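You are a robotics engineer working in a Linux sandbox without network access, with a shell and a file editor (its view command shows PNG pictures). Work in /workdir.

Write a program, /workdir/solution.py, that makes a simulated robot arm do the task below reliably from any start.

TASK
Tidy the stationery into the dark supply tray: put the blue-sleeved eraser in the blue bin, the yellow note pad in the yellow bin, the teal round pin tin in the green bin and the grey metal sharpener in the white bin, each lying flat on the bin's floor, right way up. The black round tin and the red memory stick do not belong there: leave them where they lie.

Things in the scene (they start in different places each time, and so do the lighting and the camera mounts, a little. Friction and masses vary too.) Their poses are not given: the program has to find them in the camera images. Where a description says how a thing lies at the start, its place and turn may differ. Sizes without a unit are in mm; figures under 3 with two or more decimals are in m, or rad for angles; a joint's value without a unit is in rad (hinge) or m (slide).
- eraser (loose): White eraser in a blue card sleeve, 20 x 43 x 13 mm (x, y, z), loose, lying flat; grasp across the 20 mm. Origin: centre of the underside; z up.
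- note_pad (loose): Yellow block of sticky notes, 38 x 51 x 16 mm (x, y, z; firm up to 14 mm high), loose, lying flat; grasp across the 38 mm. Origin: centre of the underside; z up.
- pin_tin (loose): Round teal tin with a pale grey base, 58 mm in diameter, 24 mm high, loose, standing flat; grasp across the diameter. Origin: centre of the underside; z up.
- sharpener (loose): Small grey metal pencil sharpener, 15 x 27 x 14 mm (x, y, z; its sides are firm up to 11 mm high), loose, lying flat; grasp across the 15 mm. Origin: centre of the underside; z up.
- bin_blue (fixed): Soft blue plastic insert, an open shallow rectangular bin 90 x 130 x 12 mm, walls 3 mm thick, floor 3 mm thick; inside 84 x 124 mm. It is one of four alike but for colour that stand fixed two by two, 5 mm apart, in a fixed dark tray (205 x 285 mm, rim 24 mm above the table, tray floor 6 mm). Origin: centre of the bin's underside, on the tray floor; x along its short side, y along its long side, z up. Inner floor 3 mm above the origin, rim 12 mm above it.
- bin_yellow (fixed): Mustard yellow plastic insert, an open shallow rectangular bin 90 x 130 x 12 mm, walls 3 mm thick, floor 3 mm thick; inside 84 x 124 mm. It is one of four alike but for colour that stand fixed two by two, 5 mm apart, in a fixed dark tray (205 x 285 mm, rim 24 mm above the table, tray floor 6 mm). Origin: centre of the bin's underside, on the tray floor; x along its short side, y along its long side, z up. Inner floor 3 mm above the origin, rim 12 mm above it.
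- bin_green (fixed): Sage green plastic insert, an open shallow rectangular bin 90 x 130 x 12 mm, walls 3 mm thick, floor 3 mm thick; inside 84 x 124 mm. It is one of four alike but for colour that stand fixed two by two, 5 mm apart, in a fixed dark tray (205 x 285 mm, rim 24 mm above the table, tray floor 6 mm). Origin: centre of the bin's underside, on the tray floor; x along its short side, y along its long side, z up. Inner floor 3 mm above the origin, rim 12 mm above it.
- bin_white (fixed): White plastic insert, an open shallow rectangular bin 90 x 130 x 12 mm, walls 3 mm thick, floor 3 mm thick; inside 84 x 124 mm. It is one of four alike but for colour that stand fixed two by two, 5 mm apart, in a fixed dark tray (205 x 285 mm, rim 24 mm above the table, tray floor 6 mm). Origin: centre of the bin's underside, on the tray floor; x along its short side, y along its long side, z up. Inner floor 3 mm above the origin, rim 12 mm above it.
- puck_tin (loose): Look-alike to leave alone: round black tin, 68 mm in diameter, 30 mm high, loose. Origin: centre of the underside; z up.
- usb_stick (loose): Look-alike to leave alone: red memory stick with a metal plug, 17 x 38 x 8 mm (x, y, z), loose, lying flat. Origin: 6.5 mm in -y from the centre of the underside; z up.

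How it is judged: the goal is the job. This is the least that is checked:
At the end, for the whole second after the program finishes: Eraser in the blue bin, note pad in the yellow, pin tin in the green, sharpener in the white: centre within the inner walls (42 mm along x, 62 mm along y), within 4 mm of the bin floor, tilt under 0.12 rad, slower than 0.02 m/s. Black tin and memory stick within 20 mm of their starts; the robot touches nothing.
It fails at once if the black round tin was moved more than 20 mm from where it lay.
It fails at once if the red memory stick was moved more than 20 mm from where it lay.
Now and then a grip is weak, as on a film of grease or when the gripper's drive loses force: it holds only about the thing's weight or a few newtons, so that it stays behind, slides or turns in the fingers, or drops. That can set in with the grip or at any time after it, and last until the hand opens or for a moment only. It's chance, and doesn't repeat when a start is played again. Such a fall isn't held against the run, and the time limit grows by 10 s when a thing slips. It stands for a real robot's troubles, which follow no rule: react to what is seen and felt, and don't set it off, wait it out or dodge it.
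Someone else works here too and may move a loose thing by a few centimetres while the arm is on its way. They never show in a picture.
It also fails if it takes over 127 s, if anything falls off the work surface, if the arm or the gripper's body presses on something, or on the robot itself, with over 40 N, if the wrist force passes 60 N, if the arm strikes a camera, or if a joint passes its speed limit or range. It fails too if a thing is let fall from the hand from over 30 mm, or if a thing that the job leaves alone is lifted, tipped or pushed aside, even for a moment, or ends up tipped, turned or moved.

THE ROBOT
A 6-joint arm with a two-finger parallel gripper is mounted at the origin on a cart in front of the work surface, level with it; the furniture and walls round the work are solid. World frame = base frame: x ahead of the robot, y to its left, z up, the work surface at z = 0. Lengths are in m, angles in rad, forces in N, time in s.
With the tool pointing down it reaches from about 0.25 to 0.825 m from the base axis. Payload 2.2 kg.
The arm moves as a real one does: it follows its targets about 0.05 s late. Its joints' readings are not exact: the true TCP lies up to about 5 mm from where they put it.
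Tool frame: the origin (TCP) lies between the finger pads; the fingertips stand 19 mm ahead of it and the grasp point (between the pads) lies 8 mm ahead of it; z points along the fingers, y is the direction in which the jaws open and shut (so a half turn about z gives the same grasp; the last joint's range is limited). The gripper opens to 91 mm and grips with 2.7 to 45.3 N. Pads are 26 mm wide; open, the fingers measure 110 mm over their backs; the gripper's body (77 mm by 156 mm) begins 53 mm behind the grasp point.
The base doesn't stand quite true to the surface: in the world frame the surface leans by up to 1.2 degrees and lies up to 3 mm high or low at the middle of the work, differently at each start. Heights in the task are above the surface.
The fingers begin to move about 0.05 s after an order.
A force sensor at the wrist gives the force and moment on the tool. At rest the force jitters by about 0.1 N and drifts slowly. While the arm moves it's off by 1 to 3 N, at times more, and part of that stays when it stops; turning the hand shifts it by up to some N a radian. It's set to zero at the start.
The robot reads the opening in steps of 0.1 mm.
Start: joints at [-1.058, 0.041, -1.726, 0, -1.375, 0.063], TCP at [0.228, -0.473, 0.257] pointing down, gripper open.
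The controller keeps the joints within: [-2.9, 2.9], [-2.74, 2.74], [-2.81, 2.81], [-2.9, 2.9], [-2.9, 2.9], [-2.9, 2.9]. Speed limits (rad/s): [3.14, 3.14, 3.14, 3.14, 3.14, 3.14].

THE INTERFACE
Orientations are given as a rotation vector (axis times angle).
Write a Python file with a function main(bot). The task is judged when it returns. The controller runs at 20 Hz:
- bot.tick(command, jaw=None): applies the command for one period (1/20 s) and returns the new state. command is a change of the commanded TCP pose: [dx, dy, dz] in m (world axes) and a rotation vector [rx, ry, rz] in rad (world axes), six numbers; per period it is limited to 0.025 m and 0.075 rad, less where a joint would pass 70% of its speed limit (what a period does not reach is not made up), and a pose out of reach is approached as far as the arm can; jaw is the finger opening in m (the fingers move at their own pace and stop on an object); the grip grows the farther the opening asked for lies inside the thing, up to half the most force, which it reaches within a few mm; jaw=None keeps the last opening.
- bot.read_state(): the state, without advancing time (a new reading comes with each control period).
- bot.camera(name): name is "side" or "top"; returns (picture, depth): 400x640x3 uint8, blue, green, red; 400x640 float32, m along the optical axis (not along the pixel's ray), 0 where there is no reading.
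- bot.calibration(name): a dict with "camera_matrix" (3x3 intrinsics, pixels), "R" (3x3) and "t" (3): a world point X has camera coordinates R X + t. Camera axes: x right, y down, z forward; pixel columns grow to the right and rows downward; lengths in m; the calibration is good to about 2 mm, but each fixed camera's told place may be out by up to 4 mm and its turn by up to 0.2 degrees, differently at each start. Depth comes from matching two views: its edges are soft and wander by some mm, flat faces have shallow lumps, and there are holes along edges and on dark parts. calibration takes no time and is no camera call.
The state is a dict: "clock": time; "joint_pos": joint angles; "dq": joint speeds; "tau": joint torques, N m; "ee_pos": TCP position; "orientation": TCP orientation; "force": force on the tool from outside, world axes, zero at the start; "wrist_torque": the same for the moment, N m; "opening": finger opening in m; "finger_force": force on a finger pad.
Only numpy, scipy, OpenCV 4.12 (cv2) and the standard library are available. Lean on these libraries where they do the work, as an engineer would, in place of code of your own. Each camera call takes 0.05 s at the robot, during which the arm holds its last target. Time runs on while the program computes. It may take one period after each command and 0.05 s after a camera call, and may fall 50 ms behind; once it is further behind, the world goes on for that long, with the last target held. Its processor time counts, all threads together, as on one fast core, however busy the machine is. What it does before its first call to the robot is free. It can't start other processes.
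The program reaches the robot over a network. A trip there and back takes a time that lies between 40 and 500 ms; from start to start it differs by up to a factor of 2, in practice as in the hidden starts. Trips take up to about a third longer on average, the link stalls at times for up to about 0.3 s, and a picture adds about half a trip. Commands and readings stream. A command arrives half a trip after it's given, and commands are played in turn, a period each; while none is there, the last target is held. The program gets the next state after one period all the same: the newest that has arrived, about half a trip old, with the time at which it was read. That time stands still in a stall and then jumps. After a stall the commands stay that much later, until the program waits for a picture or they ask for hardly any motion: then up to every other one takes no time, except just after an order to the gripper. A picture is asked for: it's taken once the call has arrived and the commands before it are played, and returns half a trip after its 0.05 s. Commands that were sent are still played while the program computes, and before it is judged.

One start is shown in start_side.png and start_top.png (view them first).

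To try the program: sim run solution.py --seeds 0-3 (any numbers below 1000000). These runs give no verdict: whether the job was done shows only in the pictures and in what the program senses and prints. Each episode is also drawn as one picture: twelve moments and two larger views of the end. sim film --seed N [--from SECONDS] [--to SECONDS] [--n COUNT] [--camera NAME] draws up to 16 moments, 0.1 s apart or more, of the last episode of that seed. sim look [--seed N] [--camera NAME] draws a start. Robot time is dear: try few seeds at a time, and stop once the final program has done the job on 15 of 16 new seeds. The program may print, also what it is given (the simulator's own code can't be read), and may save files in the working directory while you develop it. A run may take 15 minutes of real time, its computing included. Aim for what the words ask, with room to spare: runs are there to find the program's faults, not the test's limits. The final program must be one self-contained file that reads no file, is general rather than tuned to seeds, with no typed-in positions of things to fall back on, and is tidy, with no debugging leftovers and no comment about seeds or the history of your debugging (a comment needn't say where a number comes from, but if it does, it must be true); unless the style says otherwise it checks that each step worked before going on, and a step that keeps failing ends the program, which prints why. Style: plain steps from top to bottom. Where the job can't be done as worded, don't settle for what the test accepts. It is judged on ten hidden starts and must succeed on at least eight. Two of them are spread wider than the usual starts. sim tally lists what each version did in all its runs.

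View /workdir/start_side.png

View /workdir/start_top.png

```bash
cd /workdir; ls -la; sim --help; sim run --help; sim look --help; sim film --help; nproc; python3 -c "import cv2,scipy,matplotlib;print(1)"
```

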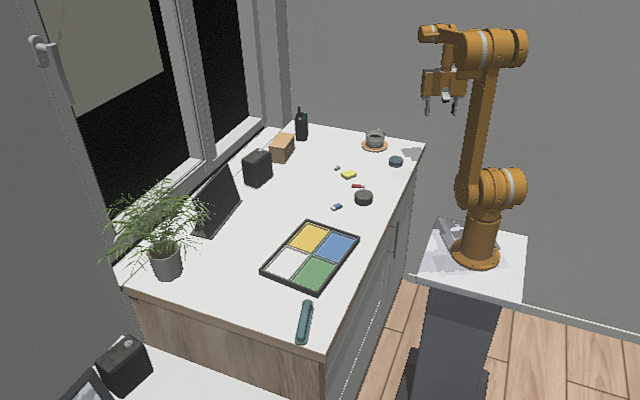

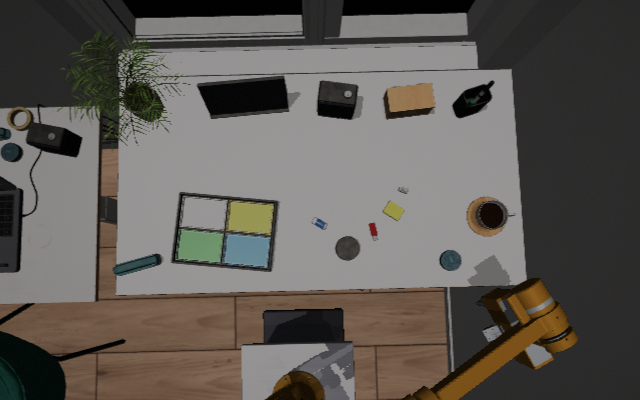

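```text
total 712
drwxr-xr-x  3 agent agent   4096 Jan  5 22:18 .
drwxr-xr-x 23 root  root    4096 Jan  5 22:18 ..
drwxr-xr-x  2 agent agent   4096 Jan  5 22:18 pics
-rw-r--r--  1 agent agent 417539 Jan  1  1970 start_side.png
-rw-r--r--  1 agent agent 295985 Jan  1  1970 start_top.png
usage: sim [-h] {run,look,film,tally} ...

positional arguments:
  {run,look,film,tally}

options:
  -h, --help            show this help message and exit
usage: sim run [-h] [--seeds SEEDS] [--film] program

positional arguments:
  program

options:
  -h, --help     show this help message and exit
  --seeds SEEDS
  --film
usage: sim look [-h] [--seed SEED] [--camera CAMERA]

options:
  -h, --help       show this help message and exit
  --seed SEED
  --camera CAMERA
usage: sim film [-h] [--seed SEED] [--from START] [--to STOP] [--n N]
                [--camera CAMERA]

options:
  -h, --help       show this help message and exit
  --seed SEED
  --from START
  --to STOP
  --n N
  --camera CAMERA
4
Traceback (most recent call last):
  File "<string>", line 1, in <module>
    import cv2,scipy,matplotlib;print(1)
    ^^^^^^^^^^^^^^^^^^^^^^^^^^^
ModuleNotFoundError: No module named 'matplotlib'
```

```bash
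cd /workdir; mkdir -p data; cat > probe.py <<'E'
import numpy as np, pickle, time, os
def main(bot):
    d={'s':bot.read_state()}
    for n in ('top','side'):
        d[n+'c']=bot.calibration(n)
        d[n]=[]
        for i in range(4 if n=='top' else 2):
            d[n].append(bot.camera(n)); print(bot.read_state()['clock'],end=' ')
    k=len(os.listdir('/workdir/data'))
    pickle.dump(d,open('/workdir/data/p%.5f.pkl'%abs(d['topc']['t'][0]),'wb'))
    print(d['topc'],d['sidec'],d['s'])
E
sim run probe.py --seeds 0-7; ls data pics
```

```text
seed 0: ran (2.03 s)
  peaks (forces smoothed over 0.04 s; joint_speed as a share of its limit): {'wrist_N': 0.02, 'joint_speed': 0.0}
  printed:
    0.1 0.225 0.3417 0.4667 0.5917 0.7083 {'camera_matrix': array([[467.06906314,   0.        , 314.03730321],
           [  0.        , 467.06906314, 213.41884823],
           [  0.        ,   0.        ,   1.        ]]), 'R': array([[ 0.0040589 , -0.99995209, -0.00890746],
           [-0.99100298, -0.00283062, -0.13380985],
           [ 0.13377823,  0.00937044, -0.99096699]]), 't': array([-0.0259692 ,  0.54566307,  1.28328546])} {'camera_matrix': array([[472.39198216,   0.        , 316.05478017],
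           [  0.        , 472.39198216, 203.70329072],
           [  0.        ,   0.        ,   1.        ]]), 'R': array([[-0.92991896, -0.36740396, -0.01628073],
           [-0.20240578,  0.54825734, -0.81144672],
           [ 0.30705477, -0.75128437, -0.58419958]]), 't': array([0.47003965, 0.16956806, 1.51869258])} {'clock': 0.0, 'joint_pos': array([-1.05839381e+00,  4.16143163e-02, -1.72705950e+00,  1.35045188e-04,
           -1.37460050e+00,  6.25969040e-02]), 'dq': array([ 0.00100553, -0.00076784, -0.00201572, -0.00092648, -0.00296024,
           -0.00045613]), 'tau': array([-5.53702426e-02, -1.92994960e+01,  1.28117134e+01, -5.04818643e-01,
           -8.55483708e-03,  1.55774723e-02]), 'ee_pos': array([ 0.22811124, -0.47242577,  0.25664629]), 'orientation': array([-2.66010194e+00,  1.66963490e+00,  2.22082698e-03]), 'force': array([0., 0., 0.]), 'wrist_torque': array([-3.01709311e-05, -4.24514640e-04,  2.56793321e-04]), 'finger_force': 0.0, 'opening': 0.09131199999999999}
seed 1: ran (2.38 s)
  peaks (forces smoothed over 0.04 s; joint_speed as a share of its limit): {'wrist_N': 0.02, 'joint_speed': 0.0}
  printed:
    0.1333 0.3167 0.4917 0.675 0.85 1.0333 {'camera_matrix': array([[467.06906314,   0.        , 314.03730321],
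           [  0.        , 467.06906314, 213.41884823],
           [  0.        ,   0.        ,   1.        ]]), 'R': array([[-0.019169  , -0.99978959,  0.00730299],
           [-0.99547806,  0.01840561, -0.0931916 ],
           [ 0.09303758, -0.00905636, -0.99562141]]), 't': array([-0.03371179,  0.51694132,  1.2983947 ])} {'camera_matrix': array([[472.39198216,   0.        , 316.05478017],
           [  0.        , 472.39198216, 203.70329072],
           [  0.        ,   0.        ,   1.        ]]), 'R': array([[-0.9345893 , -0.35560758,  0.00927812],
           [-0.21719608,  0.54977906, -0.80657848],
           [ 0.2817245 , -0.7558348 , -0.5910542 ]]), 't': array([0.46765075, 0.17082318, 1.54275463])} {'clock': 0.0, 'joint_pos': array([-1.05841562e+00,  4.16225069e-02, -1.72706025e+00,  1.23715258e-04,
           -1.37459864e+00,  6.26002419e-02]), 'dq': array([-0.00044354,  0.00044666, -0.0024995 , -0.00020737,  0.00290439,
            0.0020533 ]), 'tau': array([  0.2357567 , -13.54595648,  17.32736265,  -0.46440379,
             0.02999536,   0.03655577]), 'ee_pos': array([ 0.22809841, -0.47243263,  0.2566421 ]), 'orientation': array([-2.66008818e+00,  1.66966877e+00,  2.23892997e-03]), 'force': array([0., 0., 0.]), 'wrist_torque': array([0.00492037, 0.00328005, 0.00185405]), 'finger_force': 0.0, 'opening': 0.09131199999999999}
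seed 2: ran (2.14 s)
  peaks (forces smoothed over 0.04 s; joint_speed as a share of its limit): {'wrist_N': 0.02, 'joint_speed': 0.0}
  printed:
    0.1083 0.2583 0.4 0.525 0.675 0.8083 {'camera_matrix': array([[467.06906314,   0.        , 314.03730321],
           [  0.        , 467.06906314, 213.41884823],
           [  0.        ,   0.        ,   1.        ]]), 'R': array([[-0.02887446, -0.99938233, -0.0200308 ],
           [-0.99071231,  0.03127625, -0.13232883],
           [ 0.13287358,  0.01602384, -0.99100346]]), 't': array([-0.02094934,  0.52975105,  1.30606905])} {'camera_matrix': array([[472.39198216,   0.        , 316.05478017],
           [  0.        , 472.39198216, 203.70329072],
           [  0.        ,   0.        ,   1.        ]]), 'R': array([[-0.92840052, -0.37048013, -0.02858213],
           [-0.19948225,  0.56182867, -0.80284206],
           [ 0.31349529, -0.73965736, -0.59550624]]), 't': array([0.5021616 , 0.16275467, 1.51689745])} {'clock': 0.0, 'joint_pos': array([-1.05838533e+00,  4.16199523e-02, -1.72706058e+00,  1.37610756e-04,
           -1.37460200e+00,  6.26021243e-02]), 'dq': array([-0.00075576, -0.00100882,  0.00071116,  0.00032982,  0.00141763,
           -0.00191447]), 'tau': array([-1.21174828e-01, -1.35248464e+01,  1.28117136e+01, -5.13632527e-01,
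           -4.18619909e-03, -2.82092251e-02]), 'ee_pos': array([ 0.22811547, -0.47242278,  0.25664268]), 'orientation': array([-2.66009905e+00,  1.66962797e+00,  2.23028863e-03]), 'force': array([0., 0., 0.]), 'wrist_torque': array([-7.55332016e-05,  7.14821692e-04,  5.39042357e-04]), 'finger_force': 0.0, 'opening': 0.09131199999999999}
seed 3: ran (2.33 s)
  peaks (forces smoothed over 0.04 s; joint_speed as a share of its limit): {'wrist_N': 0.02, 'joint_speed': 0.0}
  printed:
    0.1333 0.3083 0.4833 0.65 0.825 0.9833 {'camera_matrix': array([[467.06906314,   0.        , 314.03730321],
           [  0.        , 467.06906314, 213.41884823],
           [  0.        ,   0.        ,   1.        ]]), 'R': array([[-0.01235329, -0.99986111, -0.01118779],
           [-0.99053714,  0.01376603, -0.13655282],
           [ 0.13668786,  0.00939504, -0.99056961]]), 't': array([-0.02845167,  0.52641466,  1.29542833])} {'camera_matrix': array([[472.39198216,   0.        , 316.05478017],
           [  0.        , 472.39198216, 203.70329072],
           [  0.        ,   0.        ,   1.        ]]), 'R': array([[-0.91391805, -0.40588613,  0.00319996],
           [-0.2403929 ,  0.53489743, -0.80999753],
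           [ 0.32705512, -0.74104061, -0.58642456]]), 't': array([0.47801915, 0.17185311, 1.5109404 ])} {'clock': 0.0, 'joint_pos': array([-1.05837789e+00,  4.16300606e-02, -1.72705649e+00,  1.41912016e-04,
           -1.37458928e+00,  6.26004503e-02]), 'dq': array([-1.03960037e-03,  1.25719404e-03,  6.83241130e-05,  1.76912736e-03,
           -4.57588015e-04, -1.12798631e-03]), 'tau': array([-2.62582638e-01, -1.38514270e+01,  1.27357517e+01, -4.85736733e-01,
           -9.15768177e-03, -5.83663341e-03]), 'ee_pos': array([ 0.22812256, -0.47242502,  0.25663927]), 'orientation': array([-2.66010554e+00,  1.66961671e+00,  2.21788891e-03]), 'force': array([0., 0., 0.]), 'wrist_torque': array([-0.00387353,  0.0006067 ,  0.00295289]), 'finger_force': 0.0, 'opening': 0.09131199999999999}
seed 4: ran (2.33 s)
  peaks (forces smoothed over 0.04 s; joint_speed as a share of its limit): {'wrist_N': 0.02, 'joint_speed': 0.0}
  printed:
    0.1333 0.3 0.475 0.6417 0.8083 0.9833 {'camera_matrix': array([[467.06906314,   0.        , 314.03730321],
           [  0.        , 467.06906314, 213.41884823],
           [  0.        ,   0.        ,   1.        ]]), 'R': array([[-0.03133501, -0.99947083,  0.00872774],
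           [-0.99174606,  0.03000427, -0.12465754],
           [ 0.1243297 , -0.01256184, -0.99216144]]), 't': array([-0.02922416,  0.55331887,  1.28179207])} {'camera_matrix': array([[472.39198216,   0.        , 316.05478017],
           [  0.        , 472.39198216, 203.70329072],
           [  0.        ,   0.        ,   1.        ]]), 'R': array([[-0.91788631, -0.39540714,  0.03373294],
           [-0.25401314,  0.52008957, -0.81546561],
           [ 0.30489677, -0.75707333, -0.57782171]]), 't': array([0.47795079, 0.21051929, 1.53677149])} {'clock': 0.0, 'joint_pos': array([-1.05841252e+00,  4.16207868e-02, -1.72705833e+00,  1.27212348e-04,
           -1.37459555e+00,  6.25996050e-02]), 'dq': array([-0.00015754,  0.00065389, -0.00053401, -0.00109188, -0.00048189,
            0.00039372]), 'tau': array([  0.18882316, -19.59287642,  12.7702231 ,  -0.46017551,
            -0.04929043,  -0.02118516]), 'ee_pos': array([ 0.22810148, -0.47243281,  0.25664383]), 'orientation': array([-2.66009091e+00,  1.66966483e+00,  2.22706389e-03]), 'force': array([0., 0., 0.]), 'wrist_torque': array([ 0.00068713, -0.00128517,  0.00601396]), 'finger_force': 0.0, 'opening': 0.09131199999999999}
seed 5: ran (2.05 s)
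  peaks (forces smoothed over 0.04 s; joint_speed as a share of its limit): {'wrist_N': 0.02, 'joint_speed': 0.0}
  printed:
    0.1 0.225 0.35 0.475 0.6 0.725 {'camera_matrix': array([[467.06906314,   0.        , 314.03730321],
           [  0.        , 467.06906314, 213.41884823],
           [  0.        ,   0.        ,   1.        ]]), 'R': array([[-0.01840642, -0.99970584, -0.01579348],
           [-0.98985659,  0.02044615, -0.1405912 ],
           [ 0.14087276,  0.0130455 , -0.98994176]]), 't': array([-0.02938693,  0.53657022,  1.3028615 ])} {'camera_matrix': array([[472.39198216,   0.        , 316.05478017],
           [  0.        , 472.39198216, 203.70329072],
           [  0.        ,   0.        ,   1.        ]]), 'R': array([[-0.93430654, -0.3557062 , -0.02333207],
           [-0.19800781,  0.57229067, -0.79578659],
           [ 0.29641894, -0.73888869, -0.60512752]]), 't': array([0.48703657, 0.14560335, 1.51529614])} {'clock': 0.0, 'joint_pos': array([-1.05838765e+00,  4.16152323e-02, -1.72706310e+00,  1.34371147e-04,
           -1.37460277e+00,  6.25980679e-02]), 'dq': array([ 0.00043718,  0.00255678, -0.00081252, -0.00193676, -0.00044053,
           -0.00051935]), 'tau': array([ -0.10997395, -13.54053438,  12.78397156,  -0.47770231,
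            -0.04115161,   0.01807076]), 'ee_pos': array([ 0.22811301, -0.47242271,  0.25664402]), 'orientation': array([-2.66010397e+00,  1.66962666e+00,  2.23069031e-03]), 'force': array([0., 0., 0.]), 'wrist_torque': array([-0.00578778, -0.00203563, -0.00049378]), 'finger_force': 0.0, 'opening': 0.09131199999999999}
seed 6: ran (2.19 s)
  peaks (forces smoothed over 0.04 s; joint_speed as a share of its limit): {'wrist_N': 0.01, 'joint_speed': 0.0}
  printed:
    0.1167 0.2583 0.4083 0.5583 0.7 0.8583 {'camera_matrix': array([[467.06906314,   0.        , 314.03730321],
           [  0.        , 467.06906314, 213.41884823],
           [  0.        ,   0.        ,   1.        ]]), 'R': array([[ 0.02290043, -0.99971623, -0.00655973],
           [-0.99342706, -0.02201931, -0.11232906],
           [ 0.11215274,  0.009089  , -0.99364941]]), 't': array([-0.05744255,  0.52484062,  1.31968125])} {'camera_matrix': array([[472.39198216,   0.        , 316.05478017],
           [  0.        , 472.39198216, 203.70329072],
           [  0.        ,   0.        ,   1.        ]]), 'R': array([[-0.92251302, -0.38577411,  0.012168  ],
           [-0.24126253,  0.55175695, -0.7983462 ],
           [ 0.30126752, -0.73942045, -0.60207581]]), 't': array([0.47994497, 0.17177924, 1.52980179])} {'clock': 0.0, 'joint_pos': array([-1.05841189e+00,  4.16188883e-02, -1.72706140e+00,  1.26392057e-04,
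           -1.37460248e+00,  6.26014092e-02]), 'dq': array([-0.0014703 ,  0.0021007 ,  0.00034088, -0.00124712, -0.00137742,
            0.00070734]), 'tau': array([  0.14409464, -13.56493116,  12.80798503,  -0.4264684 ,
             0.03268253,   0.01761085]), 'ee_pos': array([ 0.22810004, -0.47243004,  0.25664331]), 'orientation': array([-2.66008738e+00,  1.66966449e+00,  2.23884511e-03]), 'force': array([0., 0., 0.]), 'wrist_torque': array([ 0.00071587, -0.00387328,  0.00267077]), 'finger_force': 0.0, 'opening': 0.09131199999999999}
seed 7: ran (2.19 s)
  peaks (forces smoothed over 0.04 s; joint_speed as a share of its limit): {'wrist_N': 0.02, 'joint_speed': 0.0}
  printed:
    0.1167 0.2583 0.4083 0.5583 0.7083 0.8583 {'camera_matrix': array([[467.06906314,   0.        , 314.03730321],
           [  0.        , 467.06906314, 213.41884823],
           [  0.        ,   0.        ,   1.        ]]), 'R': array([[-0.01672796, -0.99981768,  0.00920741],
           [-0.99211336,  0.01545357, -0.12438753],
           [ 0.12422257, -0.01121554, -0.99219099]]), 't': array([-0.05088234,  0.52416588,  1.27916813])} {'camera_matrix': array([[472.39198216,   0.        , 316.05478017],
           [  0.        , 472.39198216, 203.70329072],
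           [  0.        ,   0.        ,   1.        ]]), 'R': array([[-0.91788014, -0.39684446,  0.00324396],
           [-0.2349811 ,  0.53687527, -0.81027701],
           [ 0.31981234, -0.74449944, -0.5860381 ]]), 't': array([0.46879353, 0.18824965, 1.49159541])} {'clock': 0.0, 'joint_pos': array([-1.05838147e+00,  4.16155962e-02, -1.72706133e+00,  1.37791771e-04,
           -1.37459969e+00,  6.25984568e-02]), 'dq': array([-0.00104713,  0.00026902, -0.00013584,  0.00026885,  0.00273901,
           -0.00130161]), 'tau': array([ -0.21297697, -19.38088523,  12.77294037,  -0.43500005,
            -0.03263054,  -0.05443073]), 'ee_pos': array([ 0.22811749, -0.47242216,  0.25664457]), 'orientation': array([-2.66010756e+00,  1.66961944e+00,  2.22200405e-03]), 'force': array([0., 0., 0.]), 'wrist_torque': array([ 0.00456436, -0.00159094, -0.0042143 ]), 'finger_force': 0.0, 'opening': 0.09131199999999999}
8 run
data:
p0.02095.pkl
p0.02597.pkl
p0.02845.pkl
p0.02922.pkl
p0.02939.pkl
p0.03371.pkl
p0.05088.pkl
p0.05744.pkl

pics:
```

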